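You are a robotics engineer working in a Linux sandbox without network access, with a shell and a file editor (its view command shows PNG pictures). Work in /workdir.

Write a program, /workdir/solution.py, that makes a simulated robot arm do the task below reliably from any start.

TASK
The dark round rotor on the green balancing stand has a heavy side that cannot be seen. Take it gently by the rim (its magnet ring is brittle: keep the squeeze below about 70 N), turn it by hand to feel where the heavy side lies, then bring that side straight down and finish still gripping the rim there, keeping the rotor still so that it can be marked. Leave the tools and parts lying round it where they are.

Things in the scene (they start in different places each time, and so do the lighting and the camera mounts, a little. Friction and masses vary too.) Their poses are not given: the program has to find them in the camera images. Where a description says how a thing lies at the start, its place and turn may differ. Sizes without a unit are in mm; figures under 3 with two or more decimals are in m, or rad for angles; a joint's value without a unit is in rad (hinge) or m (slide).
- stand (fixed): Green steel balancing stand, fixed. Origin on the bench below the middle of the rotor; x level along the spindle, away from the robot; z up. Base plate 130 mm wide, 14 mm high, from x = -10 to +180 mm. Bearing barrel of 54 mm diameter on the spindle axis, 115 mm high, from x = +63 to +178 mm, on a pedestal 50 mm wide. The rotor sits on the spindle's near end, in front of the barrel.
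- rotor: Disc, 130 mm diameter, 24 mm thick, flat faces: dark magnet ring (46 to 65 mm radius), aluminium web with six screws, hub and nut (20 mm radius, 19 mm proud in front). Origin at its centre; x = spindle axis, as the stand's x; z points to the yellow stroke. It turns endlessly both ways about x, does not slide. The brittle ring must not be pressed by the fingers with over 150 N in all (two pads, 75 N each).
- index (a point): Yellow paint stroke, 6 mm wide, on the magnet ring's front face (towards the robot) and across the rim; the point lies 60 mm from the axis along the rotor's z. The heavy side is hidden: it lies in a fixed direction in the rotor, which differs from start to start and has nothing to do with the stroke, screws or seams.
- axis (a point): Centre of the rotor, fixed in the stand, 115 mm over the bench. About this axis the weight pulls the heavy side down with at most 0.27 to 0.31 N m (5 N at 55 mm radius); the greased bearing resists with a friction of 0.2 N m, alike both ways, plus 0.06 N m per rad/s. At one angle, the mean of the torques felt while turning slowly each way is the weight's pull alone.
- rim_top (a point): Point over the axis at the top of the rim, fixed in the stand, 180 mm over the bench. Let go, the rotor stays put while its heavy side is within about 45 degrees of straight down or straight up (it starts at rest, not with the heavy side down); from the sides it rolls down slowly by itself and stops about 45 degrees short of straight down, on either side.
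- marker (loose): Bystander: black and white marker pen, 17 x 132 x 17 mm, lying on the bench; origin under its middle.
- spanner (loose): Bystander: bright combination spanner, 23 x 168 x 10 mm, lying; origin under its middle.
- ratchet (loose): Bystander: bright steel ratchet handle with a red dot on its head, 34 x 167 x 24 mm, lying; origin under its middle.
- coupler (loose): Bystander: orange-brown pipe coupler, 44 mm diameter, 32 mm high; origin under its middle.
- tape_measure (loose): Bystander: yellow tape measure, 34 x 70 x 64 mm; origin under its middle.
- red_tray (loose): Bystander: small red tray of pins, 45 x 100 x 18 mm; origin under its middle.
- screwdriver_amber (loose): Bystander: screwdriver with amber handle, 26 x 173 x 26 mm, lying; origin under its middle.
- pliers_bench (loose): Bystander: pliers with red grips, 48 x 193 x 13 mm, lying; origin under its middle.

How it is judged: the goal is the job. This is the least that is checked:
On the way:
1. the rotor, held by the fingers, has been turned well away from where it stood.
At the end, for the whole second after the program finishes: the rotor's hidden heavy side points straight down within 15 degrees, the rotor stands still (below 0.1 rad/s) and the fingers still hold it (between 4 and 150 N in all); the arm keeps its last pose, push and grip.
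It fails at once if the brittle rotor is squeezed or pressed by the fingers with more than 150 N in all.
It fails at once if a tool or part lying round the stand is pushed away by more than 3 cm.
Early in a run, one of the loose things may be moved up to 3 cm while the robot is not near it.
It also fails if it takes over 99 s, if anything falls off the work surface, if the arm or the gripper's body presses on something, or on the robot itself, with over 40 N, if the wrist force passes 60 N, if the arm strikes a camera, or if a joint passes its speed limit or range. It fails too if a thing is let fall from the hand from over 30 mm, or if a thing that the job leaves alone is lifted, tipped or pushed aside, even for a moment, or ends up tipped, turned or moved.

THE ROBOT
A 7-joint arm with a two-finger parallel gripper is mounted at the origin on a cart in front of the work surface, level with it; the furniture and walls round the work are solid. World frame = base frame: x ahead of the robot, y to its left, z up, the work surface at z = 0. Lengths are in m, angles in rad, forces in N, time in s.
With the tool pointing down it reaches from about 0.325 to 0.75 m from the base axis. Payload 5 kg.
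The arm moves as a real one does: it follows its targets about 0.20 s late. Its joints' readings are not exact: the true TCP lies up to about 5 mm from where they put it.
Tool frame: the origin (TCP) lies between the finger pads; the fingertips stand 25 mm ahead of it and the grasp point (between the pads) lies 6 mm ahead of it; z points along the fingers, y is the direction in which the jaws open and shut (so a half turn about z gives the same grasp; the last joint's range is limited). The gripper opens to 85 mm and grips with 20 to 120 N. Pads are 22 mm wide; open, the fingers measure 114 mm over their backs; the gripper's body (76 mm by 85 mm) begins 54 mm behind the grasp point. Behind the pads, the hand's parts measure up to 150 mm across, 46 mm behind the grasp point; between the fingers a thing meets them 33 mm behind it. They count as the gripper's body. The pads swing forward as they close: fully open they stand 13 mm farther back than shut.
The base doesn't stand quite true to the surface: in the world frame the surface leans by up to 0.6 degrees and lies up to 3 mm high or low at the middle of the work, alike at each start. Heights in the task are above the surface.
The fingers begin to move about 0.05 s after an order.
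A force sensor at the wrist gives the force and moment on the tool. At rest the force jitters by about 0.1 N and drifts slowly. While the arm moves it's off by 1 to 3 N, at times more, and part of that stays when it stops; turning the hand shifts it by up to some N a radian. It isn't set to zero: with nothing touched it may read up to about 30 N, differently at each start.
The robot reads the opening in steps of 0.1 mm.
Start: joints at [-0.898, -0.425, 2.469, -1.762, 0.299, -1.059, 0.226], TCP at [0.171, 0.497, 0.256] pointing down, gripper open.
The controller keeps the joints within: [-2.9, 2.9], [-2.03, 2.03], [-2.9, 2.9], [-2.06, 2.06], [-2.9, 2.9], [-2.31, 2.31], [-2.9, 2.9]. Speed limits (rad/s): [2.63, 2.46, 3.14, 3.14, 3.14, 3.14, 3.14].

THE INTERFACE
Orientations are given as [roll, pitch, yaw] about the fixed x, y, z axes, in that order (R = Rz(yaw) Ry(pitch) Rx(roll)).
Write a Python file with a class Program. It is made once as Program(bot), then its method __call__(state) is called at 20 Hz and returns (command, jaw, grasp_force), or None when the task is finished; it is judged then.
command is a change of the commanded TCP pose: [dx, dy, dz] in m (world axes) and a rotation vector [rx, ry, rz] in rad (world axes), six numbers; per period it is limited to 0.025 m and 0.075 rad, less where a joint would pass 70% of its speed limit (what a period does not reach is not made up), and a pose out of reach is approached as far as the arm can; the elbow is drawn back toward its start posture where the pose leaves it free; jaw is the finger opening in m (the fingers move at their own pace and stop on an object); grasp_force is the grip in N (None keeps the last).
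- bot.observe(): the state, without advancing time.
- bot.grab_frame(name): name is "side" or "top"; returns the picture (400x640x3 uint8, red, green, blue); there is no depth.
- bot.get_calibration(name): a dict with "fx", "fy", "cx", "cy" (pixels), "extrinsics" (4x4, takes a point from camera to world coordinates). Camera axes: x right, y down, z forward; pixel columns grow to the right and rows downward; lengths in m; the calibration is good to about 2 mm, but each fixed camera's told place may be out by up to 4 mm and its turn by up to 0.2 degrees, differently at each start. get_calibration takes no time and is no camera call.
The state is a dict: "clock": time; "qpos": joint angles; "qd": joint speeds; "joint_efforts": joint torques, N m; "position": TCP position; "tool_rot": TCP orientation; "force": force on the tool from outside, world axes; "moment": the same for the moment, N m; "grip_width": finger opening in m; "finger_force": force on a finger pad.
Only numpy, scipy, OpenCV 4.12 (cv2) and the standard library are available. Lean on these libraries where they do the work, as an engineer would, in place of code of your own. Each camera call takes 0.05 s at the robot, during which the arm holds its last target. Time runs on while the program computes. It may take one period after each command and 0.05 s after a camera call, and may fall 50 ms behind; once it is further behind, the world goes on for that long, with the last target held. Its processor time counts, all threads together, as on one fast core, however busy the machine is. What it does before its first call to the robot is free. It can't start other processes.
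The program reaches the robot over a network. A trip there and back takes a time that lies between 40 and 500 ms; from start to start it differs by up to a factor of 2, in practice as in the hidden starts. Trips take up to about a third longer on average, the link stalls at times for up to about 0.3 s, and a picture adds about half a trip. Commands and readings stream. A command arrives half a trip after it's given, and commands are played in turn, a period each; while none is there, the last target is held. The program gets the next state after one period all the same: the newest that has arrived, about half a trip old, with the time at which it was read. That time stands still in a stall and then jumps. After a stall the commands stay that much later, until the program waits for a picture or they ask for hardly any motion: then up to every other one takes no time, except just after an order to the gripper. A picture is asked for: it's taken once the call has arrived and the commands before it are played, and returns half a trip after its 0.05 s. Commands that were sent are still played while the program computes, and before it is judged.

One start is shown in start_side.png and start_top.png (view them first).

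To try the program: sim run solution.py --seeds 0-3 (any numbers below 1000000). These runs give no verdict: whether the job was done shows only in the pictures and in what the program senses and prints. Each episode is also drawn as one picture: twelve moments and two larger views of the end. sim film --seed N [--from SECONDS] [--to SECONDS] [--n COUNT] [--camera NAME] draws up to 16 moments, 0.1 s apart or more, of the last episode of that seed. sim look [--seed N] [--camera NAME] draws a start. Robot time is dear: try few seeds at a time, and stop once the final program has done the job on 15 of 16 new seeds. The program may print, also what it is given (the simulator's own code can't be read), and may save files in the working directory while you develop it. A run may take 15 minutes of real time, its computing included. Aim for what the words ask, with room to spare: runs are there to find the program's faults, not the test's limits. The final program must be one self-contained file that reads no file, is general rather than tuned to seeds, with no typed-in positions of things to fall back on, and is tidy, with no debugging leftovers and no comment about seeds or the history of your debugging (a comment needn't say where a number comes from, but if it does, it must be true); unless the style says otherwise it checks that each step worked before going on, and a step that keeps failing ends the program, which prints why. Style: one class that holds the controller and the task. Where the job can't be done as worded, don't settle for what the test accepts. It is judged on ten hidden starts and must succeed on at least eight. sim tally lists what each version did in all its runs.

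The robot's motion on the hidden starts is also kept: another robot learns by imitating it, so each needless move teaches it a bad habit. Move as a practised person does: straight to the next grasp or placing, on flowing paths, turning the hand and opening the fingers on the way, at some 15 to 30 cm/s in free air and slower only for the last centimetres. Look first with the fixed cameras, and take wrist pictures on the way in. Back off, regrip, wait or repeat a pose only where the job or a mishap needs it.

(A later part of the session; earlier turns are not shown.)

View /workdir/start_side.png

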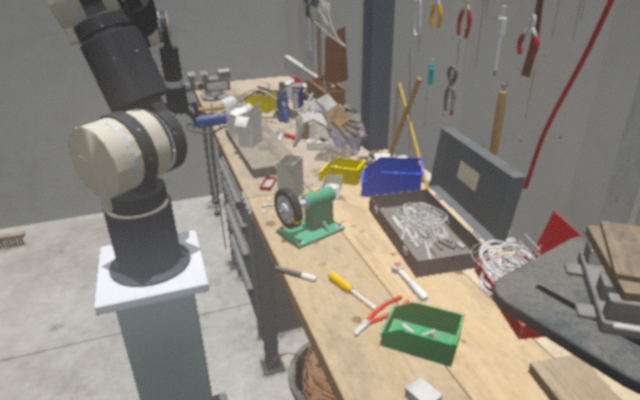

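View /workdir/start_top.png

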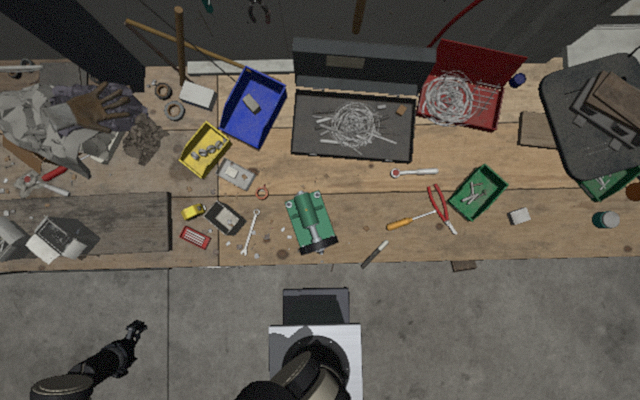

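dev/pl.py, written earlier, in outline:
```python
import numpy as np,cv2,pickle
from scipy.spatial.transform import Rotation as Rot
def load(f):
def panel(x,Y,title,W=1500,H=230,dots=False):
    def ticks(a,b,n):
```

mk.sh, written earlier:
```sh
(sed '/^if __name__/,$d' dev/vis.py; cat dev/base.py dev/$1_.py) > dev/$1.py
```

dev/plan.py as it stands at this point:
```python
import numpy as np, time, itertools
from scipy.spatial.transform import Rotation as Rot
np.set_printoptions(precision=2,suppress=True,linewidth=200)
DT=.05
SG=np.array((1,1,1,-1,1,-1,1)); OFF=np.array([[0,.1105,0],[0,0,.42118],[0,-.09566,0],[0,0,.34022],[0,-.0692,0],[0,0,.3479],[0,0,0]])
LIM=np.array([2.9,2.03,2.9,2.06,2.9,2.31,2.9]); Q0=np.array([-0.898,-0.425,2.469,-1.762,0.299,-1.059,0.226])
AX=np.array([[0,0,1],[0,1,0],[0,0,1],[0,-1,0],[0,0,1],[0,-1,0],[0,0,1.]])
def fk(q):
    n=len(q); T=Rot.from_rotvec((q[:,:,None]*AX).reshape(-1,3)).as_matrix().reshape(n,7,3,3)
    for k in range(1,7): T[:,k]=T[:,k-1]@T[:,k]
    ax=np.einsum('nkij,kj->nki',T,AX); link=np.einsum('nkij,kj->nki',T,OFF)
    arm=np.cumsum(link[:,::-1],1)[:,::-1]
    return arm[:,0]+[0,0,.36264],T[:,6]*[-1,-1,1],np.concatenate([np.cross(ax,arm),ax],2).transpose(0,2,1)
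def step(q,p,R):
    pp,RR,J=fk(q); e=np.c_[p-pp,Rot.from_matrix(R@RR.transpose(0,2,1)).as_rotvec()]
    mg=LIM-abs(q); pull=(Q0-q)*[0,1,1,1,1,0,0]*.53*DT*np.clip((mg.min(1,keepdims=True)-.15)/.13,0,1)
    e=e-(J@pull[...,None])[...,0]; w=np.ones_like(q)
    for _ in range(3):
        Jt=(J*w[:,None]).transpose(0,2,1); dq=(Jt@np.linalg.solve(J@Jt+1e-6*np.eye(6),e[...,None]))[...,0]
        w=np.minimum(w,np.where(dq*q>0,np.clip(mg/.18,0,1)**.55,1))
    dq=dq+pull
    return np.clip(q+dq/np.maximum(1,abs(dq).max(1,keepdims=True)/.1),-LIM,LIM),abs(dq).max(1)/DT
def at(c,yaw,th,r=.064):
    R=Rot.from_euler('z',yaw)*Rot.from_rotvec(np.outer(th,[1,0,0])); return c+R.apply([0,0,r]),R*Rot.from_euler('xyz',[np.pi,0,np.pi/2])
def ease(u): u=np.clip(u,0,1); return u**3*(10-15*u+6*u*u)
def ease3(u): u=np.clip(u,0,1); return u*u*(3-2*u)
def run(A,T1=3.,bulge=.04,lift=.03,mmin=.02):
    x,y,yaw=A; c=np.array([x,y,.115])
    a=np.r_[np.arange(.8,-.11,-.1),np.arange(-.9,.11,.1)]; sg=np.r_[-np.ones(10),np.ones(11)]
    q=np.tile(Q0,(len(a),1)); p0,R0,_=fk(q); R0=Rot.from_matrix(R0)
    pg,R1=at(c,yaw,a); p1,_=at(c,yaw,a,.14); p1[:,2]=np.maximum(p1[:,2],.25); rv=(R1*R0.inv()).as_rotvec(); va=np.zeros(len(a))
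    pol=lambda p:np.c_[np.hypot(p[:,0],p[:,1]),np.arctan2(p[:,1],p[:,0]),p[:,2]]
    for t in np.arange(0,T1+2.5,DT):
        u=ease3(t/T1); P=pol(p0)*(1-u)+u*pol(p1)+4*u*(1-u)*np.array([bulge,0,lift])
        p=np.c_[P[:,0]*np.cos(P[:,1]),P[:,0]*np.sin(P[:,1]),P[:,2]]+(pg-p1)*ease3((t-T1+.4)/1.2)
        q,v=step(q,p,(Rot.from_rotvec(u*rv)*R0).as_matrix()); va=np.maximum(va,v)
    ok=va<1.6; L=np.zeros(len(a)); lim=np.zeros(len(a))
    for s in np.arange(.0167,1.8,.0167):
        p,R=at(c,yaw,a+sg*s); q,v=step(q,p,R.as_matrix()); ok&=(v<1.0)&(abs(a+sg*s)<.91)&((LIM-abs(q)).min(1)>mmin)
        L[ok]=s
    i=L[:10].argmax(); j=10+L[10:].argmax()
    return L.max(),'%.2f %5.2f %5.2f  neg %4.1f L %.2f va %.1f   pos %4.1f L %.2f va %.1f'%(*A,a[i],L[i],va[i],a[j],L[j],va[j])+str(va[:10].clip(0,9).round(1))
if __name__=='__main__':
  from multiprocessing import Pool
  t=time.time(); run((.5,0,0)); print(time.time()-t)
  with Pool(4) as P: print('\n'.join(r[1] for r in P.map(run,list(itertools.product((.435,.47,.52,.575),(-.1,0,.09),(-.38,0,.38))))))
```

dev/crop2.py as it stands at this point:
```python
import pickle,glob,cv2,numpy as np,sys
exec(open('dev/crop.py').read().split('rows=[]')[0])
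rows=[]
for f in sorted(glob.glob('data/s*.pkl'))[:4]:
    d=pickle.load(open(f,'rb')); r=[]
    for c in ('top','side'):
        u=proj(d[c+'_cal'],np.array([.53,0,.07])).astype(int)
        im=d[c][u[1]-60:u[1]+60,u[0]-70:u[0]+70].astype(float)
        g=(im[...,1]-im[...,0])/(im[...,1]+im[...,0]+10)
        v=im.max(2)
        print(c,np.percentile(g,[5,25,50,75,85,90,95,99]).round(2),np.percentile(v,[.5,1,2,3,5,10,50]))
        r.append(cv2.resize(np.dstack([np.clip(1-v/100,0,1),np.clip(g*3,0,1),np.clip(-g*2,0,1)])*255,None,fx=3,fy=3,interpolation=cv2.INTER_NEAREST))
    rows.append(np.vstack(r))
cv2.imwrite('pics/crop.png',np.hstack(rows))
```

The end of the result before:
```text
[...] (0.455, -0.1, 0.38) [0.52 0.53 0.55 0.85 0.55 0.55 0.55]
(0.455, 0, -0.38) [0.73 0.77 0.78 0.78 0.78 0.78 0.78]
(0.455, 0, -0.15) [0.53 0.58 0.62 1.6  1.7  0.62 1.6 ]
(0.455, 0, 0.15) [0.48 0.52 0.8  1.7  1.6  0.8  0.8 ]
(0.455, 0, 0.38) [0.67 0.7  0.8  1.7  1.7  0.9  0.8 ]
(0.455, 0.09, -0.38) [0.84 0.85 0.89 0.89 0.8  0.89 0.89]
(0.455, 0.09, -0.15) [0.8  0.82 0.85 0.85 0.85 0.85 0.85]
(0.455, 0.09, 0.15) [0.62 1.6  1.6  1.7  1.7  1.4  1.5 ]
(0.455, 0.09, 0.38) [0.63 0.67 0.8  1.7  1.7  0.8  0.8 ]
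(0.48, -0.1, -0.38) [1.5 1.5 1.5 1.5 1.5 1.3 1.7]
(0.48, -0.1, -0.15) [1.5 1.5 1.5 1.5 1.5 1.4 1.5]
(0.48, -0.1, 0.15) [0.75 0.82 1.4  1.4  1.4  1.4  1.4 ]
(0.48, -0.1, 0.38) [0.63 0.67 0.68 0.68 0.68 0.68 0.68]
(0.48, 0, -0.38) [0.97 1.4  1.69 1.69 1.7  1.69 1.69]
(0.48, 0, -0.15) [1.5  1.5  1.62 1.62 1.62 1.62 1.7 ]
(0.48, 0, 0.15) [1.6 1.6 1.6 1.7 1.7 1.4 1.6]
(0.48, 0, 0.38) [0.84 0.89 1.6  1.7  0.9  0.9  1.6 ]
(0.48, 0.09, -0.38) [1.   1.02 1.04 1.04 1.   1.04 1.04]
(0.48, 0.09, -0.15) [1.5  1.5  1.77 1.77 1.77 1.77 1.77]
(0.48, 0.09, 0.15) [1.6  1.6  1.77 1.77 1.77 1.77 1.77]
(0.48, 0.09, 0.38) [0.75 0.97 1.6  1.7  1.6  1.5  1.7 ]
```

```bash
cd /workdir; cat > dev/e2_.py <<'E'
def ease3(u): u=np.clip(u,0,1); return u*u*(3-2*u)
class Program(Base):
    name='e2'
    def approach(s,a):
        pg,R1=s.at(a); p1,_=s.at(a,.14); p1[2]=max(p1[2],.25); p0,R0=s.p,s.R; rv=(R1*R0.inv()).as_rotvec(); T1=3.6
        pol=lambda p:np.r_[np.hypot(p[0],p[1]),np.arctan2(p[1],p[0]),p[2]]
        for t in np.arange(0,T1+.85,DT):
            u=ease3(t/T1); P=pol(p0)*(1-u)+u*pol(p1)+4*u*(1-u)*np.array([.07,0,.05])
            yield np.r_[P[0]*np.cos(P[1]),P[0]*np.sin(P[1]),P[2]]+(pg-p1)*ease3((t-T1+.4)/1.2),Rot.from_rotvec(u*rv)*R0
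    def loc(s,p): return s.Rs.inv().apply(p-s.c)
    def grip(s):
        s.tag='settle'; yield from s.hold(1.0); s.tag='zero'; F=[]
        for _ in s.hold(.4): F.append(s.st['force']); yield _
        s.F0=np.mean(F,0); print('arr',(s.st['position']-s.p).round(4))
        s.tag='close'; s.jaw=.038; s.u=s.loc(s.p); tgt=s.u[0]; n=0
        while n<8:
            s.jaw=max(s.jaw-.012*DT,.015); f=s.Rs.inv().apply(s.st['force']-s.F0); m=s.loc(s.st['position'])
            if abs(f[0])>2: tgt=m[0]+np.sign(f[0])*max(s.st['grip_width']-.024,0)/2+f[0]*2e-5
            s.u[0]+=np.clip(tgt-s.u[0],-.001,.001); n+=s.st['grip_width']<.0245
            yield s.c+s.Rs.apply(s.u),s.R
        s.jaw=0; s.ax=np.array([0,0,0.]); s.Pa=np.diag([.005,.02,.02])**2; s.ui=np.zeros(2); s.ax[0]=s.u[0]
        s.x[2]=np.hypot(*(m[1:]-s.x[:2])); s.P[2]=0; s.P[:,2]=0; s.P[2,2]=.01**2; s.last=None; s.tl=0
        s.a0=np.arctan2(-(s.u[1]-s.x[0]),s.u[2]-s.x[1])
    def follow(s,dth):
        st=s.st; f=s.Rs.inv().apply(st['force']-s.F0); m=s.loc(st['position'])
        if st['clock']>s.tl:
            s.tl=st['clock']; v=m[1:]-s.x[:2]; d=np.hypot(*v); n=v/d; fr=f[1:]@n
            ds=0 if s.last is None else np.linalg.norm(m-s.last)/.064; s.last=m
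            s.P+=np.diag([.002,.002,.0005])**2*ds+np.diag([0,0,2e-5])**2
            H=np.r_[n,1]; K=s.P@H/(H@s.P@H+1e-4**2); s.x=s.x+K*(d+fr*1.2e-5-s.x[2]); s.P-=np.outer(K,H@s.P)
            s.Pa+=np.diag([.0005,.02,.02])**2*ds+np.diag([2e-5,0,0])**2
            H=np.r_[1,m[1:]]; K=s.Pa@H/(H@s.Pa@H+2e-4**2); s.ax=s.ax+K*(m[0]+f[0]*2e-5-H@s.ax); s.Pa-=np.outer(K,H@s.Pa)
            s.ui+=np.array([f[0]/8e3,fr/30e3])*DT/2.
        v=s.u[1:]-s.x[:2]; c,sn=np.cos(dth),np.sin(dth); v=np.array([c*v[0]-sn*v[1],sn*v[0]+c*v[1]]); d=np.hypot(*v)
        s.u[1:]=s.x[:2]+v/d*(d+np.clip(.4*(s.x[2]+s.ui[1]-d),-5e-4,5e-4))
        s.u[0]+=np.clip(.4*(s.ax@np.r_[1,s.u[1:]]+s.ui[0]-s.u[0]),-5e-4,5e-4)
        s.th+=dth; s.st['kf']=np.r_[s.x,s.ax,s.ui]
        return s.c+s.Rs.apply(s.u),s.at(s.th)[1]
    def turn(s,b,w=.3,acc=.3):
        v=0; sg=np.sign(b-s.th)
        while abs(b-s.th)>1e-4:
            f=np.linalg.norm(s.st['force']-s.F0)
            v=min(v+acc*DT,w*np.clip((35-f)/20,.05,1),np.sqrt(2*.6*abs(b-s.th)))
            yield s.follow(sg*min(v*DT,abs(b-s.th)))
        for i in range(10): yield s.follow(0)
    def __call__(s,st):
        st['kf']=np.zeros(8); return Base.__call__(s,st)
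    def task(s):
        s.x=np.array([0,0,.064]); s.P=np.diag([.004,.004,.01])**2
        s.tag='go'; s.jaw=.06; s.th=a=.55
        yield from s.approach(a); yield from s.grip()
        s.tag='t1'; yield from s.turn(-.85)
        s.tag='t2'; yield from s.turn(-.1,acc=.6)
        s.tag='t3'; yield from s.turn(-.85,acc=.6)
        s.tag='open'; s.jaw=.046; yield from s.hold(.5)
        s.c=s.c+s.Rs.apply([s.u[0],*s.x[:2]]); s.x[:2]=0
        yield from s.line(*s.at(s.th),.3)
        s.tag='air'; yield from s.arc(s.th,.0,.6); s.th=0
        yield from s.grip()
        s.tag='t4'; yield from s.turn(-.85,acc=.6)
        s.tag='t5'; yield from s.turn(-.2,acc=.6)
        s.tag='open2'; s.jaw=.046; yield from s.hold(1)
E
sh dev/mk.sh e2; sim run dev/e2.py --seeds 1-1;  ls data/*.log
cat > dev/a7.py <<'E'
import sys; sys.path.insert(0,'dev')
from pl import *
from scipy.ndimage import uniform_filter1d as uf
pose,D=load(sys.argv[1]); t=D['clock']; R=Rot.from_euler('xyz',D['tool_rot']); Rs=Rot.from_euler('z',pose[2])
z=Rs.inv().apply(R.apply([0,0,-1])); th=np.arctan2(-z[:,1],z[:,2])
m=np.isin(D['tag'],['go','settle','zero','air']); Rm=R.as_matrix(); n=len(t); F0=D['force'][m].mean(0)
A=np.concatenate([np.tile(np.eye(3),(n,1,1)),np.stack([np.cross(Rm[:,:,k],F0) for k in range(3)],2),np.cross(Rm[:,:,2],[0,0,-1.])[:,:,None]],2)
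x=np.linalg.lstsq(A[m].reshape(-1,7),D['moment'][m].ravel(),rcond=None)[0]; M=D['moment']-A@x; print(F0,x,M[m].std(0))
F=D['force']-F0; Ft=R.inv().apply(F); Mt=R.inv().apply(M)
L=.168
tauF=-(Mt[:,1]-(L+.064)*Ft[:,0]); tauM=.058/(L+.006)*Mt[:,1]
save([panel(t,np.c_[th,D['grip_width']*20,D['finger_force']/20],'th,w,ff',H=150),panel(t,Ft,'F tool'),panel(t,Mt,'M tool'),panel(t,uf(np.c_[tauF,tauM],5,axis=0),'tau F, tau M',H=350),panel(t,D['kf'][:,[0,1,3,6,7]]*1e3,'cy cz ax uia uir'),panel(t,D['qpos'],'q')])
E
python3 dev/a7.py data/e2_53.log
```

View /workdir/pics/plot.png

```text
seed 1: ran (36.96 s, 0.07 s of it while the program computed)
  peaks (forces smoothed over 0.04 s; joint_speed as a share of its limit): {'wrist_N': 33.03, 'joint_speed': 0.34}
  printed:
    [0.5343764  0.08039974 0.36918096]
    arr [0.0001 0.     0.    ]
    arr [ 0.0001 -0.0004 -0.    ]
seed 1 drawn, picture: /workdir/pics/film_21_1.png
1 run
data/e1_44.log
data/e1_53.log
data/e2_53.log
[  3.044 -17.192  -8.088] [ 0.028 -0.001  0.021  0.016  0.006  0.006  0.686] [0.014 0.011 0.01 ]
```

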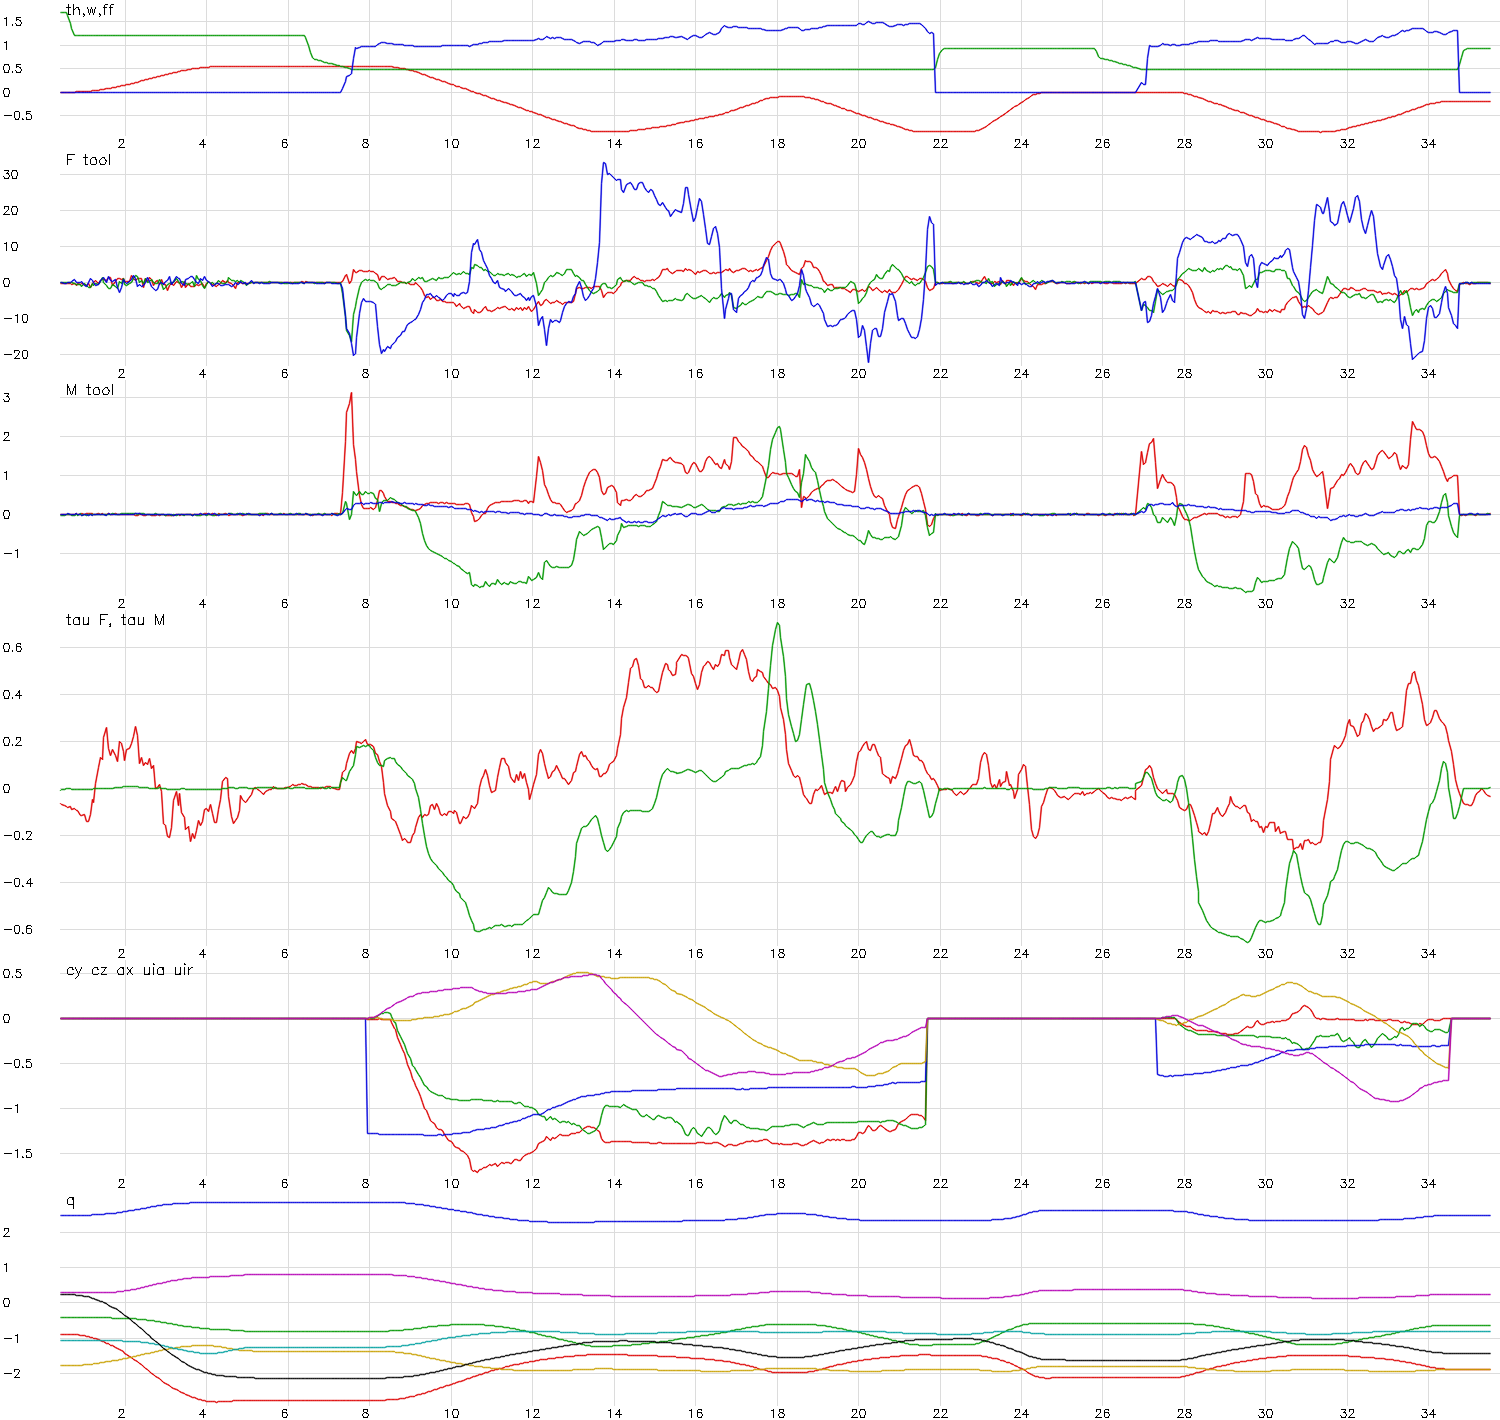

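```bash
cd /workdir; cat > solution.py <<'E'
"""Feel for the heavy side of a rotor on a balancing stand, turn it down and hold it there.

The fingers pinch the two faces of the rim, pointing at the spindle, and the hand turns with
the rotor.  The wrist cannot make half a turn, so the job takes two or more strokes.  Where the
heavy side lies is kept as a probability over the circle, fed by the torque felt in each stroke
and by what the rotor is known to do while it is let go between strokes.

Angles about the spindle are right-handed about the stand's x: the hand's "tilt" is zero when
it points straight down, and so is the heavy side's angle.
"""
import cv2
import numpy as np
from scipy.spatial.transform import Rotation as Rot
from scipy.special import ndtr

DT = 0.05

# Stand and rotor
AXIS_HEIGHT = 0.115
THICKNESS = 0.024
WEIGHT_TORQUE, DRY_FRICTION, WET_FRICTION = 0.29, 0.2, 0.06
REST_ANGLE = np.arcsin(DRY_FRICTION / WEIGHT_TORQUE)    # where a rolling rotor stops
REST_SPREAD = np.radians(3.0)
ANGLES = np.radians(np.arange(-180.0, 180.0))

# Arm: joint axes, the link after each joint, and how its controller spends the spare joint
SHOULDER = np.array([0, 0, 0.36264])
JOINT_AXES = np.array([[0, 0, 1], [0, 1, 0], [0, 0, 1], [0, -1, 0], [0, 0, 1], [0, -1, 0], [0, 0, 1.0]])
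LINKS = np.array([[0, 0.1105, 0], [0, 0, 0.42118], [0, -0.09566, 0], [0, 0, 0.34022],
                  [0, -0.0692, 0], [0, 0, 0.3479], [0, 0, 0]])
JOINT_RANGE = np.array([2.9, 2.03, 2.9, 2.06, 2.9, 2.31, 2.9])
ELBOW_PULL = 0.53 * np.array([0, 1, 1, 1, 1, 0, 0])     # 1/s, towards the start posture
SENSOR_SETBACK = 0.168                                  # the moment's origin, behind the TCP
HAND_MOMENT = 0.69                                      # N m, of the hand's weight when level

# Grip and motion
GRIP_FORCE = 20.0
GRIP_RADIUS = 0.064             # of the TCP; the pads then cover the ring and clear the hub
JAW_APPROACH, JAW_SWING = 0.060, 0.042
MAX_TILT = 0.85                 # keeps the hand's body above the things on the bench
FULL_STROKE, NEXT_STROKE = 1.45, 1.15
TURN_SPEED, TURN_ACCEL = 0.28, 0.3
REACH_TIME, DESCENT_TIME, OVERLAP = 3.6, 1.2, 0.45
ARM_STIFFNESS = np.array([8e3, 30e3])       # N/m, along the spindle and along the radius
PAD_STIFFNESS = np.array([50e3, 80e3])
AIM_TOLERANCE = np.radians(6.0)
TIME_LIMIT = 92.0


class Failure(Exception):
    """A step did not work and cannot be put right."""


class Program:
    def __init__(self, bot):
        self.bot = bot
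        self.model = self.stand_model()
        self.let_go = self.let_go_matrix()
        self.state = bot.observe()
        self.home = self.state["qpos"].copy()
        self.position = self.state["position"].copy()           # the commanded pose
        self.rotation = Rot.from_euler("xyz", self.state["tool_rot"])
        self.jaw = JAW_APPROACH
        self.tilt = 0.0
        self.fresh = False
        self.free_readings = [self.state]
        self.strokes = []
        # The TCP's circle in the stand frame, with covariances: (centre y, centre z, radius)
        # and its plane, x = a + b y + c z.  Both are learnt while turning.
        self.circle = np.array([0.0, 0.0, GRIP_RADIUS])
        self.circle_cov = np.diag([0.004, 0.004, 0.004]) ** 2
        self.plane = np.zeros(3)
        self.plane_cov = np.diag([0.004, 0.02, 0.02]) ** 2
        self.script = self.task()

    def __call__(self, state):
        self.fresh = state["clock"] > self.state["clock"]
        self.state = state
        if self.fresh and state["finger_force"] < 0.2 and state["grip_width"] > THICKNESS + 0.008:
            self.free_readings.append(state)
        try:
            if state["clock"] > TIME_LIMIT:
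                raise Failure("out of time")
            position, rotation = next(self.script)
        except StopIteration:
            return None
        except Failure as why:
            print(f"Giving up: {why}.")
            return None
        command = np.r_[position - self.position, (rotation * self.rotation.inv()).as_rotvec()]
        self.position, self.rotation = position, rotation
        return command, self.jaw, GRIP_FORCE

    # ---------------------------------------------------------------- the task

    def task(self):
        """Yields the pose to command, once a period."""
        self.find_stand()
        path, start, end = self.plan_stroke(self.reach_path, (-1, 1), FULL_STROKE)
        while True:
            yield from self.move(path, start)
            yield from self.grip()
            if (yield from self.stroke(start, end)):
                break
            yield from self.release()
            direction, length = self.next_stroke(np.sign(end - start))
            path, start, end = self.plan_stroke(self.swing_path, (direction,), length)
        heavy, _ = self.heavy_side(self.measured_tilt(self.state))
        print(f"Holding the rotor after {len(self.strokes)} strokes; "
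              f"heavy side reckoned {np.degrees(heavy):+.1f} degrees from straight down.")

    def next_stroke(self, direction):
        """Direction and length of the stroke that is wanted after letting go."""
        belief = self.belief_let_go(self.strokes)
        heavy, sure = self.summarise(belief)
        if abs(heavy) < np.pi / 2:
            direction = -np.sign(heavy)
            if sure:
                return direction, abs(heavy) + 0.12
        return direction, NEXT_STROKE

    def stroke(self, start, end):
        """Turn towards `end`, but stop with the heavy side down if that is known and in reach."""
        low, high = sorted((start, end))
        goal, speed, tick = end, 0.0, 0
        began = self.state["clock"]
        while True:
            if tick % 5 == 0 and len(self.strokes) > 1:
                heavy, sure = self.heavy_side(self.tilt)
                goal = np.clip(self.tilt - heavy, low, high) if sure else end
            tick += 1
            left = goal - self.tilt
            if abs(speed) < 0.03 and (abs(left) < 0.003 or left * speed < 0):
                yield from self.steady()
                heavy, sure = self.heavy_side(self.tilt)
                if sure and abs(heavy) < AIM_TOLERANCE:
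                    return True
                goal, speed = self.tilt - heavy, 0.0
                if not (sure and low <= goal <= high):
                    return False
                continue
            if self.state["clock"] > began + 25:
                raise Failure("the rotor will not turn freely")
            load = np.linalg.norm(self.contact_force())
            wanted = min(TURN_SPEED * np.clip((40 - load) / 20, 0.15, 1), np.sqrt(1.6 * TURN_ACCEL * abs(left)))
            speed += np.clip(np.sign(left) * wanted - speed, -TURN_ACCEL * DT, TURN_ACCEL * DT)
            yield self.follow_rim(speed * DT)

    def steady(self):
        """Stay on the rim until the arm has caught up with its commands."""
        for _ in range(60):
            yield self.follow_rim(0.0)
            if abs(self.measured_tilt(self.state) - self.tilt) < 0.015 and abs(self.tilt_rate(self.state)) < 0.04:
                return
        self.tilt = self.measured_tilt(self.state)
        self.rotation = self.rim_pose(self.tilt)[1]

    def grip(self):
        """Close slowly; whichever finger lands first shows where the middle of the rim is."""
        for _ in range(3):
            self.force_zero = np.mean([s["force"] for s in self.free_readings[-8:]], axis=0)
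            place = self.to_stand(self.position)
            middle, held = place[0], 0
            while held < 3 and self.state["grip_width"] > THICKNESS - 0.005:
                self.jaw = max(self.jaw - (0.025 if self.strokes else 0.013) * DT, 0.0)
                push = self.contact_force()[0]
                if abs(push) > 2:
                    gap = max(self.state["grip_width"] - THICKNESS, 0) / 2
                    middle = self.to_stand(self.state["position"])[0] + np.sign(push) * gap + push / PAD_STIFFNESS[0]
                place[0] += np.clip(middle - place[0], -0.001, 0.001)
                held += self.holding()
                yield self.to_world(place), self.rotation
                if self.jaw == 0 and not held:
                    break
            if self.holding():
                self.jaw = 0.0
                self.plane[0] += place[0] - self.plane @ np.r_[1, place[1:]]
                self.plane_cov[0, 0] += 0.002 ** 2
                self.circle_cov[2, 2] += 0.004 ** 2
                self.relief = np.zeros(2)
                self.strokes.append({"from": self.measured_tilt(self.state), "readings": []})
                return
            yield from self.open_jaw(JAW_APPROACH)
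        raise Failure("the fingers did not close on the rim")

    def release(self):
        self.strokes[-1]["to"] = self.measured_tilt(self.state)
        yield from self.open_jaw(JAW_SWING)

    def open_jaw(self, width):
        self.jaw = width
        for _ in range(50):
            yield self.position, self.rotation
            if self.state["grip_width"] > THICKNESS + 0.003:
                return
        raise Failure("the fingers did not open")

    def holding(self):
        return abs(self.state["grip_width"] - THICKNESS) < 0.0015 and self.state["finger_force"] > 5

    # ---------------------------------------------------------------- moving in free air

    def move(self, path, tilt):
        """Run a path to the rim and check the arrival; travel the arm has dropped is made up."""
        for _ in range(3):
            positions, rotations = path(np.array([tilt]), DT)
            for position, rotation in zip(positions, rotations):
                self.check_clear()
                yield position[0], rotation[0]
            self.tilt = tilt
            for _ in range(40):
                self.check_clear()
                self.jaw = max(self.jaw - 0.03 * DT, JAW_SWING if not self.strokes else THICKNESS + 0.010)
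                yield self.position, self.rotation
                if (np.linalg.norm(self.state["position"] - self.position) < 0.0015
                        and abs(self.measured_tilt(self.state) - tilt) < 0.01):
                    return
            self.position = self.state["position"].copy()
            self.rotation = Rot.from_euler("xyz", self.state["tool_rot"])
            self.tilt = self.measured_tilt(self.state)
            path = self.swing_path
        raise Failure("the arm cannot reach the rim")

    def check_clear(self):
        if self.state["finger_force"] < 0.2 and np.linalg.norm(self.state["force"] - self.free_readings[0]["force"]) > 25:
            raise Failure("the hand met something on its way")

    def reach_path(self, tilts, dt):
        """Poses [time][tilt] from the start, in an arc round the base and down over the rim."""
        def polar(p):
            return np.stack([np.hypot(p[..., 0], p[..., 1]), np.arctan2(p[..., 1], p[..., 0]), p[..., 2]], -1)

        goal, rotation = self.rim_pose(tilts)
        above = self.rim_pose(tilts, GRIP_RADIUS + 0.075)[0]
        above[:, 2] = np.maximum(above[:, 2], AXIS_HEIGHT + 0.135)
        times = np.arange(dt, REACH_TIME - OVERLAP + DESCENT_TIME + dt, dt)
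        u = self.ease(times / REACH_TIME)[:, None, None]
        down = self.ease((times - REACH_TIME + OVERLAP) / DESCENT_TIME)[:, None, None]
        bulge = 4 * u * (1 - u) * [0.07, 0, 0.05]
        r, bearing, z = np.moveaxis((1 - u) * polar(self.position) + u * polar(above) + bulge, -1, 0)
        positions = np.stack([r * np.cos(bearing), r * np.sin(bearing), z], -1) + down * (goal - above)
        turn = (rotation * self.rotation.inv()).as_rotvec()
        return positions, [Rot.from_rotvec(k * turn) * self.rotation for k in u]

    def swing_path(self, tilts, dt):
        """Poses [time][tilt] along the rim, with the open fingers astride it."""
        spans = tilts - self.tilt
        durations = 0.9 + 1.3 * np.abs(spans)
        here, facing = self.rim_pose(self.tilt)
        shift, twist = self.position - here, (self.rotation * facing.inv()).as_rotvec()
        positions, rotations = [], []
        for time in np.arange(dt, durations.max() + dt, dt):
            u = self.ease(time / durations)[:, None]
            position, rotation = self.rim_pose(self.tilt + u[:, 0] * spans)
            positions.append(position + (1 - u) * shift)
            rotations.append(Rot.from_rotvec((1 - u) * twist) * rotation)
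        return positions, rotations

    @staticmethod
    def ease(u):
        u = np.clip(u, 0, 1)
        return u * u * (3 - 2 * u)

    # ---------------------------------------------------------------- choosing strokes the arm can make

    def plan_stroke(self, path, directions, length):
        """Try strokes on a model of the arm; return the path, and the best one's start and end."""
        dt = 2 * DT
        grid = np.linspace(-MAX_TILT, MAX_TILT, 18)
        starts = np.tile(grid, len(directions))
        signs = np.repeat(directions, len(grid))
        q = np.tile(self.state["qpos"], (len(starts), 1))
        good = np.ones(len(starts), bool)
        positions, rotations = path(starts, dt)
        for k in range(len(rotations) + 15):            # the last pose is held while gripping
            k = min(k, len(rotations) - 1)
            q, joint_speed = self.model_step(q, positions[k], rotations[k], dt)
            good &= joint_speed < 1.55
        reach = np.zeros(len(starts))
        for travel in np.linspace(0, length, int(length / TURN_SPEED / dt) + 2)[1:]:
            tilts = starts + signs * travel
            q, joint_speed = self.model_step(q, *self.rim_pose(tilts), dt)
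            good &= (joint_speed < 3 * TURN_SPEED) & (np.abs(tilts) < MAX_TILT + 0.01)
            reach[good] = travel
        best = np.argmax(reach - 0.1 * np.abs(starts - self.tilt))
        if reach[best] < min(length, 0.15):
            raise Failure("the arm has no room to turn the rotor")
        return path, starts[best], starts[best] + signs[best] * reach[best]

    def model_step(self, q, position, rotation, dt):
        """One step of the arm's controller for rows of joints: new joints, top joint speed."""
        here, facing, jacobian = self.kinematics(q)
        error = np.c_[position - here, (rotation * Rot.from_matrix(facing).inv()).as_rotvec()]
        margin = JOINT_RANGE - np.abs(q)
        pull = (self.home - q) * ELBOW_PULL * dt * np.clip((margin.min(1, keepdims=True) - 0.15) / 0.13, 0, 1)
        error = error[..., None] - jacobian @ pull[..., None]
        ease_off = np.clip(margin / 0.18, 0, 1) ** 0.55
        weight = np.ones_like(q)
        for _ in range(3):
            weighted = (jacobian * weight[:, None]).transpose(0, 2, 1)
            step = (weighted @ np.linalg.solve(jacobian @ weighted + 1e-6 * np.eye(6), error))[..., 0]
            weight = np.where(step * q > 0, ease_off, weight)
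        step += pull
        return np.clip(q + np.clip(step, -0.3, 0.3), -JOINT_RANGE, JOINT_RANGE), np.abs(step).max(1) / dt

    @staticmethod
    def kinematics(q):
        """TCP position, orientation and Jacobian for rows of joint angles."""
        frames = Rot.from_rotvec((q[:, :, None] * JOINT_AXES).reshape(-1, 3)).as_matrix().reshape(-1, 7, 3, 3)
        for k in range(1, 7):
            frames[:, k] = frames[:, k - 1] @ frames[:, k]
        axes = np.einsum("nkij,kj->nki", frames, JOINT_AXES)
        levers = np.cumsum(np.einsum("nkij,kj->nki", frames, LINKS)[:, ::-1], 1)[:, ::-1]
        jacobian = np.concatenate([np.cross(axes, levers), axes], 2).transpose(0, 2, 1)
        return SHOULDER + levers[:, 0], frames[:, 6] * [-1, -1, 1], jacobian

    # ---------------------------------------------------------------- following the rim

    def to_stand(self, position):
        return (position - self.origin) @ self.axes

    def to_world(self, place):
        return self.origin + place @ self.axes.T

    def rim_pose(self, tilt, radius=GRIP_RADIUS):
        """The pose that takes the rim at a tilt (or at each of an array of tilts)."""
        y, z = self.circle[0] - radius * np.sin(tilt), self.circle[1] + radius * np.cos(tilt)
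        place = np.stack([self.plane[0] + self.plane[1] * y + self.plane[2] * z, y, z], -1)
        return self.to_world(place), Rot.from_rotvec(np.multiply.outer(tilt, self.axes[:, 0])) * self.upright

    def measured_tilt(self, state):
        _, y, z = Rot.from_euler("xyz", state["tool_rot"]).apply([0, 0, -1]) @ self.axes
        return np.arctan2(-y, z)

    def tilt_rate(self, state):
        return self.axes[:, 0] @ self.kinematics(state["qpos"][None])[2][0, 3:] @ state["qd"]

    def contact_force(self):
        return (self.state["force"] - self.force_zero) @ self.axes

    def follow_rim(self, turn):
        """The next pose, `turn` further round the circle as it is now known."""
        if self.fresh:
            self.learn_circle()
        place = self.to_stand(self.position)
        spoke = Rot.from_rotvec([turn, 0, 0]).apply(place - np.r_[place[0], self.circle[:2]])[1:]
        radius = np.linalg.norm(spoke)
        wanted = np.array([self.plane @ np.r_[1, self.circle[:2] + spoke], self.circle[2]]) + self.relief
        along, out = np.clip(0.4 * (wanted - [place[0], radius]), -0.0005, 0.0005)
        self.tilt += turn
        return (self.to_world(np.r_[place[0] + along, self.circle[:2] + spoke * (1 + out / radius)]),
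                Rot.from_rotvec(turn * self.axes[:, 0]) * self.rotation)

    def learn_circle(self):
        """The gripped rim drags the hand along its true circle: fit that to the measured poses.

        Fitting does not mind the network's delay, as a fast force loop would; only the small
        remainder is taken out by a slow force loop.
        """
        state, readings = self.state, self.strokes[-1]["readings"]
        if not self.holding():
            raise Failure("the rim slipped out of the fingers")
        place, force = self.to_stand(state["position"]), self.contact_force()
        moved = np.linalg.norm(state["position"] - readings[-1]["position"]) / GRIP_RADIUS if readings else 0.0
        readings.append(dict(state, tilt=self.measured_tilt(state), rate=self.tilt_rate(state)))
        spoke = place[1:] - self.circle[:2]
        radius = np.linalg.norm(spoke)
        load = np.array([force[0], force[1:] @ spoke / radius])
        along, out = np.array([place[0], radius]) + load / PAD_STIFFNESS
        self.circle_cov += np.diag(moved * np.square([0.002, 0.002, 0.0005]) + np.square([0, 0, 2e-5]))
        self.plane_cov += np.diag(moved * np.square([0.0005, 0.02, 0.02]) + np.square([2e-5, 0, 0]))
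        self.kalman(self.circle, self.circle_cov, np.r_[spoke / radius, 1], out - self.circle[2], 1e-4)
        row = np.r_[1, place[1:]]
        self.kalman(self.plane, self.plane_cov, row, along - row @ self.plane, 2e-4)
        self.relief += load / ARM_STIFFNESS * DT / 1.5

    @staticmethod
    def kalman(mean, cov, row, surprise, noise):
        gain = cov @ row / (row @ cov @ row + noise ** 2)
        mean += gain * surprise
        cov -= np.outer(gain, row @ cov)

    # ---------------------------------------------------------------- feeling for the heavy side

    def heavy_side(self, tilt):
        """The heavy side's angle with the gripping hand at `tilt`, and whether that is sure."""
        stroke = self.strokes[-1]
        heavy, sure = self.summarise(self.belief_gripped(self.strokes))
        return self.wrap(heavy + tilt - stroke["from"]), sure

    def summarise(self, belief):
        offset = self.wrap(ANGLES - ANGLES[np.argmax(belief)])
        near = belief * (np.abs(offset) < np.radians(12))
        return self.wrap(ANGLES[np.argmax(belief)] + near @ offset / near.sum()), near.sum() > 0.93

    def belief_gripped(self, strokes):
        """Probability of each heavy side angle at the moment the last of `strokes` took hold."""
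        if len(strokes) > 1:
            belief = self.belief_let_go(strokes[:-1])
        else:
            belief = 0.01 + ndtr((np.abs(np.cos(ANGLES)) - np.cos(REST_ANGLE)) / 0.05)
        belief = belief * self.likelihood(strokes[-1])
        return belief / belief.sum()

    def belief_let_go(self, strokes):
        """The same once the last of `strokes` has let go and the rotor has come to rest."""
        turned = strokes[-1]["to"] - strokes[-1]["from"]
        return self.let_go @ np.roll(self.belief_gripped(strokes), round(np.degrees(turned)))

    def let_go_matrix(self):
        """Probability [after, before]: it stays near the top or bottom, else rolls to REST_ANGLE."""
        def bump(centre, spread):
            density = np.exp(-0.5 * (self.wrap(ANGLES[:, None] - centre) / spread) ** 2)
            return density / density.sum(0)

        from_down = np.abs(ANGLES)
        rolls = ndtr((from_down - REST_ANGLE) / REST_SPREAD) * ndtr((np.pi - REST_ANGLE - from_down) / REST_SPREAD)
        matrix = rolls * bump(np.sign(ANGLES) * REST_ANGLE, REST_SPREAD) + (1 - rolls) * bump(ANGLES, 0.03)
        return 0.995 * matrix + 0.005 / len(ANGLES)

    def likelihood(self, stroke):
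        """How well each heavy side angle at the grip explains the torques felt in a stroke."""
        readings = [s for s in stroke["readings"] if abs(s["rate"]) > 0.08 and abs(s["tilt"] - stroke["from"]) > 0.04]
        count = len(readings) // 5
        if count < 2:
            return np.ones(len(ANGLES))
        readings = readings[:5 * count]

        def binned(values):
            return np.reshape(values, (count, 5) + np.shape(values)[1:]).mean(1)

        time, tilt, rate, position = (np.array([s[key] for s in readings]) for key in ("clock", "tilt", "rate", "position"))
        wrench, design, frames = self.sensor_terms(readings)
        offsets, offsets_cov = self.sensor_offsets()
        lever = position - SENSOR_SETBACK * frames[:, :, 2] - self.to_world(np.r_[0, self.circle[:2]])
        spindle = self.axes[:, 0]
        to_torque = np.c_[np.cross(spindle, lever), np.tile(spindle, (len(lever), 1))]
        wrench = wrench - design @ offsets
        pull = binned(np.sum(to_torque * wrench, 1) + DRY_FRICTION * np.sign(rate) + WET_FRICTION * rate)

        # Errors: the sensor's offsets, its slow wander, the lever's length, friction and jitter.
        slope = binned(np.einsum("ni,nij->nj", to_torque, design))
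        force = binned(np.einsum("ni,nij->nj", wrench[:, :3], frames))[:, [0, 2]]
        time, way = binned(time), binned(np.sign(rate))
        cov = (slope @ offsets_cov @ slope.T + 0.06 ** 2 * np.exp(-np.abs(time[:, None] - time) / 3.0)
               + 0.002 ** 2 * force @ force.T + 0.03 ** 2 * np.outer(way, way) + 0.06 ** 2 * np.eye(count))
        misfit = pull[:, None] + WEIGHT_TORQUE * np.sin(binned(tilt)[:, None] - stroke["from"] + ANGLES)
        cost = np.sum(misfit * np.linalg.solve(cov, misfit), 0)
        return np.exp(-0.5 * (cost - cost.min())) + 1e-12

    def sensor_terms(self, readings):
        """Wrenches less the hand's weight, their design matrix for the sensor's offsets, tool frames.

        The offsets are a force and a moment fixed in the world, a force fixed in the hand, and
        a lever in the hand through which the force offset leaks into the moment.
        """
        frames = Rot.from_euler("xyz", [s["tool_rot"] for s in readings]).as_matrix()
        wrench = np.array([np.r_[s["force"], s["moment"]] for s in readings])
        weight = np.cross(frames[:, :, 2], [0, 0, -1])
        wrench[:, 3:] -= HAND_MOMENT * weight
        design = np.zeros((len(readings), 6, 13))
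        design[:, :, :6] = np.eye(6)
        design[:, :3, 6:9] = frames
        design[:, 3:, 9:12] = np.cross(frames, self.free_readings[0]["force"], axisa=1, axisc=1)
        design[:, 3:, 12] = weight
        return wrench, design, frames

    def sensor_offsets(self):
        """Mean and covariance of the offsets, from all that was read with the hand free."""
        wrench, design, _ = self.sensor_terms(self.free_readings)
        noise = np.repeat([2.0, 0.05], 3)               # generous, as the errors are slow
        rows, values = (design / noise[:, None]).reshape(-1, 13), (wrench / noise).ravel()
        prior = np.repeat([100, 10, 2, 0.03, 0.1], [3, 3, 3, 3, 1])
        cov = np.linalg.inv(rows.T @ rows + np.diag(prior ** -2.0))
        return cov @ rows.T @ values, cov

    @staticmethod
    def wrap(angle):
        return (angle + np.pi) % (2 * np.pi) - np.pi

    # ---------------------------------------------------------------- finding the stand

    def find_stand(self):
        for _ in range(3):
            views = {name: (self.bot.get_calibration(name), self.colour_maps(self.bot.grab_frame(name)))
                     for name in ("top", "side")}
            pose = self.rough_pose(*views["top"])
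            if pose is None:
                continue
            pose, match = self.refine_pose(pose, views)
            if match > 0.85:
                self.origin = np.r_[pose[:2], AXIS_HEIGHT]
                self.axes = Rot.from_euler("z", pose[2]).as_matrix()
                self.upright = Rot.from_euler("xyz", [np.pi, 0, pose[2] + np.pi / 2])
                return
        raise Failure("the stand was not found in the pictures")

    def rough_pose(self, camera, maps):
        """The green patch and heading (x, y, yaw) that look most like the stand from above."""
        _, _, stats, centres = cv2.connectedComponentsWithStats((maps[..., 0] > 0.6).astype(np.uint8))
        best, best_match = None, 0.5
        for area, (u, v) in zip(stats[1:, cv2.CC_STAT_AREA], centres[1:]):
            if area < 400:
                continue
            mount = camera["extrinsics"]
            ray = mount[:3, :3] @ [(u - camera["cx"]) / camera["fx"], (v - camera["cy"]) / camera["fy"], 1]
            middle = mount[:3, 3] + ray * (0.05 - mount[2, 3]) / ray[2]
            corner, seen = self.window(camera, maps, middle, 1.5)
            for yaw in np.radians(np.arange(-60, 61, 10)):
                pose = np.r_[middle[:2] - 0.095 * np.array([np.cos(yaw), np.sin(yaw)]), yaw]
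                match = self.match(self.draw(camera, pose, corner, 1.5, 1), seen)
                if match > best_match:
                    best, best_match = pose, match
        return best

    def refine_pose(self, pose, views):
        """Gauss-Newton fit of the drawn model to both pictures; also the poorer view's match."""
        weights = {"top": [1, 0.7], "side": [1, 0]}     # from the side the ring is not dark enough
        middle = np.r_[pose[:2] + 0.08 * np.array([np.cos(pose[2]), np.sin(pose[2])]), 0.07]
        for blur in (2.0, 2.0, 1.0, 1.0, 1.0):
            windows = {name: self.window(*view, middle, blur) for name, view in views.items()}

            def pairs(trial):
                return [(self.draw(views[name][0], trial, corner, blur, 3) * weights[name], seen * weights[name])
                        for name, (corner, seen) in windows.items()]

            def residual(trial):
                return np.concatenate([(drawn - seen).ravel() for drawn, seen in pairs(trial)])

            jacobian = np.column_stack([(residual(pose + h) - residual(pose - h)) / (2 * h.sum())
                                        for h in np.diag([0.0015, 0.0015, 0.015])])
            pose = pose - np.linalg.lstsq(jacobian, residual(pose), rcond=None)[0]
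        return pose, min(self.match(drawn, seen) for drawn, seen in pairs(pose))

    @staticmethod
    def colour_maps(picture):
        """How green, and how dark and colourless, each pixel is (0 to 1)."""
        red, green, blue = cv2.split(picture.astype(np.float32))
        paint = np.clip(((green - red) / (green + red + 10) + 0.03) / 0.19, 0, 1) * np.clip((green - blue) / 8, 0, 1)
        dark = np.clip((110 - np.maximum(np.maximum(red, green), blue)) / 50, 0, 1)
        return np.dstack([paint, dark * (1 - paint) * np.clip((17 - red + blue) / 12, 0, 1)])

    @staticmethod
    def stand_model():
        """Convex parts in drawing order, coloured as in colour_maps: (points, (green, dark, -))."""
        def box(x0, x1, half_width, z0, z1):
            return np.array([[x, y, z] for x in (x0, x1) for y in (-half_width, half_width) for z in (z0, z1)])

        def drum(x0, x1, radius):
            return np.array([[x, radius * np.cos(a), AXIS_HEIGHT + radius * np.sin(a)]
                             for x in (x0, x1) for a in ANGLES[::12]])

        green, dark, metal = (255, 0, 0), (0, 255, 0), (0, 0, 0)
        bolts = [(box(-0.007, 0.007, 0.007, 0.014, 0.016) + [x, y, 0], metal) for x in (0.007, 0.163) for y in (-0.05, 0.05)]
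        return [(box(-0.010, 0.180, 0.065, 0, 0.014), green), *bolts,
                (box(0.074, 0.167, 0.025, 0.014, AXIS_HEIGHT), green), (drum(0.065, 0.175, 0.027), green),
                (drum(0.060, 0.065, 0.022), metal), (drum(0.012, 0.063, 0.010), metal),
                (drum(-0.012, 0.012, 0.065), dark), (drum(-0.0121, -0.012, 0.046), metal)]

    def draw(self, camera, pose, corner, blur, zoom):
        canvas = np.zeros((WINDOW * zoom, WINDOW * zoom, 3), np.uint8)
        turn = Rot.from_euler("z", pose[2]).as_matrix()
        for points, colour in self.model:
            pixels = (self.project(camera, points @ turn.T + [pose[0], pose[1], 0]) - corner + 0.5) * zoom - 0.5
            cv2.fillConvexPoly(canvas, cv2.convexHull(np.round(16 * pixels).astype(np.int32)), colour, cv2.LINE_8, 4)
        canvas = cv2.resize(canvas, (WINDOW, WINDOW), interpolation=cv2.INTER_AREA)
        return cv2.GaussianBlur(canvas[..., :2].astype(np.float32) / 255, (0, 0), np.hypot(blur, 0.5))

    def window(self, camera, maps, point, blur):
        corner = np.round(self.project(camera, point)) - WINDOW // 2
        cut = cv2.warpAffine(maps, np.c_[np.eye(2), -corner], (WINDOW, WINDOW))
        return corner, cv2.GaussianBlur(cut, (0, 0), blur)

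    @staticmethod
    def match(drawn, seen):
        """Correlation of two colour maps on and just round the drawn model."""
        near = cv2.dilate((drawn.sum(2) > 0.1).astype(np.uint8), np.ones((9, 9), np.uint8)) > 0
        drawn, seen = drawn[near].ravel(), seen[near].ravel()
        return drawn @ seen / (np.linalg.norm(drawn) * np.linalg.norm(seen) + 1e-9)

    @staticmethod
    def project(camera, points):
        mount = camera["extrinsics"]
        local = (points - mount[:3, 3]) @ mount[:3, :3]
        return local[..., :2] / local[..., 2:] * [camera["fx"], camera["fy"]] + [camera["cx"], camera["cy"]]
E
sed -i 's/^ANGLES = np.radians.*/&\nWINDOW = 96                                             # pixels, a square that holds the stand/' solution.py
cat > dev/logger.py <<'E'

import pickle as _pk
_Base=Program
class Program(_Base):
    def __init__(s,bot):
        super().__init__(bot); s._f=None; s._ev=[]
    def plan_stroke(s,path,d,l):
        r=super().plan_stroke(path,d,l); msg=''
        if s.strokes:
            b=s.belief_gripped(s.strokes); h,_=s.summarise(b); sd=np.sqrt(b@s.wrap(ANGLES-h)**2); k=s.strokes[-1]
            h2,su=s.summarise(s.belief_let_go(s.strokes))
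            msg='grip %.0f sd %.0f -> rel %.0f -> rest %.0f %s'%(np.degrees(h),np.degrees(sd),np.degrees(s.wrap(h+k['to']-k['from'])),np.degrees(h2),su)
        else: msg='stand %s %.0f'%(s.origin.round(3),np.degrees(np.arctan2(s.axes[1,0],s.axes[0,0])))
        print('t=%.1f %s | want %s %.2f plan %.2f..%.2f'%(s.state['clock'],msg,d,l,r[1],r[2])); return r
    def __call__(s,st):
        r=super().__call__(st)
        if s._f is None:
            s._f=open('/workdir/data/r_%d_%d.log'%(round(s.origin[0]*1e3),round(s.origin[1]*1e3)),'wb'); _pk.dump(np.r_[s.origin[:2],np.arctan2(s.axes[1,0],s.axes[0,0])],s._f)
        _pk.dump(dict(st,cp=s.position,cR=s.rotation.as_rotvec(),jaw=s.jaw,tilt=s.tilt,n=len(s.strokes),circle=s.circle.copy(),plane=s.plane.copy(),relief=getattr(s,'relief',np.zeros(2)).copy()),s._f); s._f.flush()
        if r is None and s.strokes:
            _pk.dump(dict(strokes=s.strokes,free=s.free_readings,origin=s.origin,axes=s.axes,circle=s.circle),open(s._f.name[:-3]+'est','wb'))
            for k in s.strokes:
                b=s.likelihood(k); b/=b.sum(); h,_=s.summarise(b); print('  feel alone at grip %.0f sd %.0f turned %.0f'%(np.degrees(h),np.degrees(np.sqrt(b@s.wrap(ANGLES-h)**2)),np.degrees(k.get('to',s.tilt)-k['from'])))
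        return r
E
cat > dev/vtest.py <<'E'
import sys,pickle,glob,time; sys.path.insert(0,'.')
from solution import *
class Bot:
    def __init__(s,d): s.d=d
    def observe(s): return s.d['state']
    def get_calibration(s,n): return s.d[n+'_cal']
    def grab_frame(s,n): return s.d[n]
if __name__=='__main__':
  for f in sorted(glob.glob('data/s*.pkl')):
    d=pickle.load(open(f,'rb')); p=Program(Bot(d)); t=time.process_time(); p.find_stand(); t1=time.process_time()
    r=p.plan_stroke(p.reach_path,(-1,1),FULL_STROKE); t2=time.process_time()
    v={n:(d[n+'_cal'],p.colour_maps(d[n])) for n in ('top','side')}
    print(p.origin.round(4),round(np.degrees(np.arctan2(p.axes[1,0],p.axes[0,0])),1),round(p.refine_pose(p.rough_pose(*v['top']),v)[1],3),np.round(r[1:],2),round(t1-t,2),round(t2-t1,2))
E
OMP_NUM_THREADS=1 python3 dev/vtest.py
```

```text
[ 0.5182 -0.0332  0.115 ] -10.1 0.968 [ 0.65 -0.8 ] 0.35 0.25
[0.5345 0.0801 0.115 ] 21.2 0.964 [ 0.65 -0.8 ] 0.33 0.24
[ 0.4367 -0.0058  0.115 ] -9.0 0.97 [ 0.75 -0.7 ] 0.32 0.25
[ 0.4405 -0.104   0.115 ] -19.0 0.977 [ 0.65 -0.8 ] 0.32 0.24
[0.5098 0.0679 0.115 ] -8.8 0.968 [ 0.65 -0.8 ] 0.32 0.23
[0.539  0.0016 0.115 ] -6.3 0.969 [ 0.65 -0.8 ] 0.31 0.24
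[0.5721 0.0741 0.115 ] 4.9 0.962 [ 0.65 -0.8 ] 0.32 0.23
[ 0.4778 -0.0132  0.115 ] -12.8 0.96 [ 0.65 -0.8 ] 0.3 0.23
[0.5181 0.0853 0.115 ] 13.3 0.937 [ 0.65 -0.8 ] 0.3 0.23
[ 0.4656 -0.0526  0.115 ] 21.4 0.936 [ 0.65 -0.21] 0.31 0.23
[ 0.4538 -0.0039  0.115 ] 10.9 0.935 [ 0.75 -0.7 ] 0.32 0.24
[ 0.493  -0.0597  0.115 ] -21.3 0.966 [ 0.65 -0.8 ] 0.31 0.24
[0.4698 0.0099 0.115 ] -15.4 0.975 [ 0.65 -0.8 ] 0.31 0.23
[ 0.5629 -0.0545  0.115 ] 17.5 0.964 [-0.85  0.6 ] 0.31 0.22
[0.5684 0.0585 0.115 ] -11.6 0.978 [ 0.65 -0.8 ] 0.3 0.2
[0.5511 0.0506 0.115 ] -21.7 0.968 [ 0.65 -0.8 ] 0.21 0.15
```

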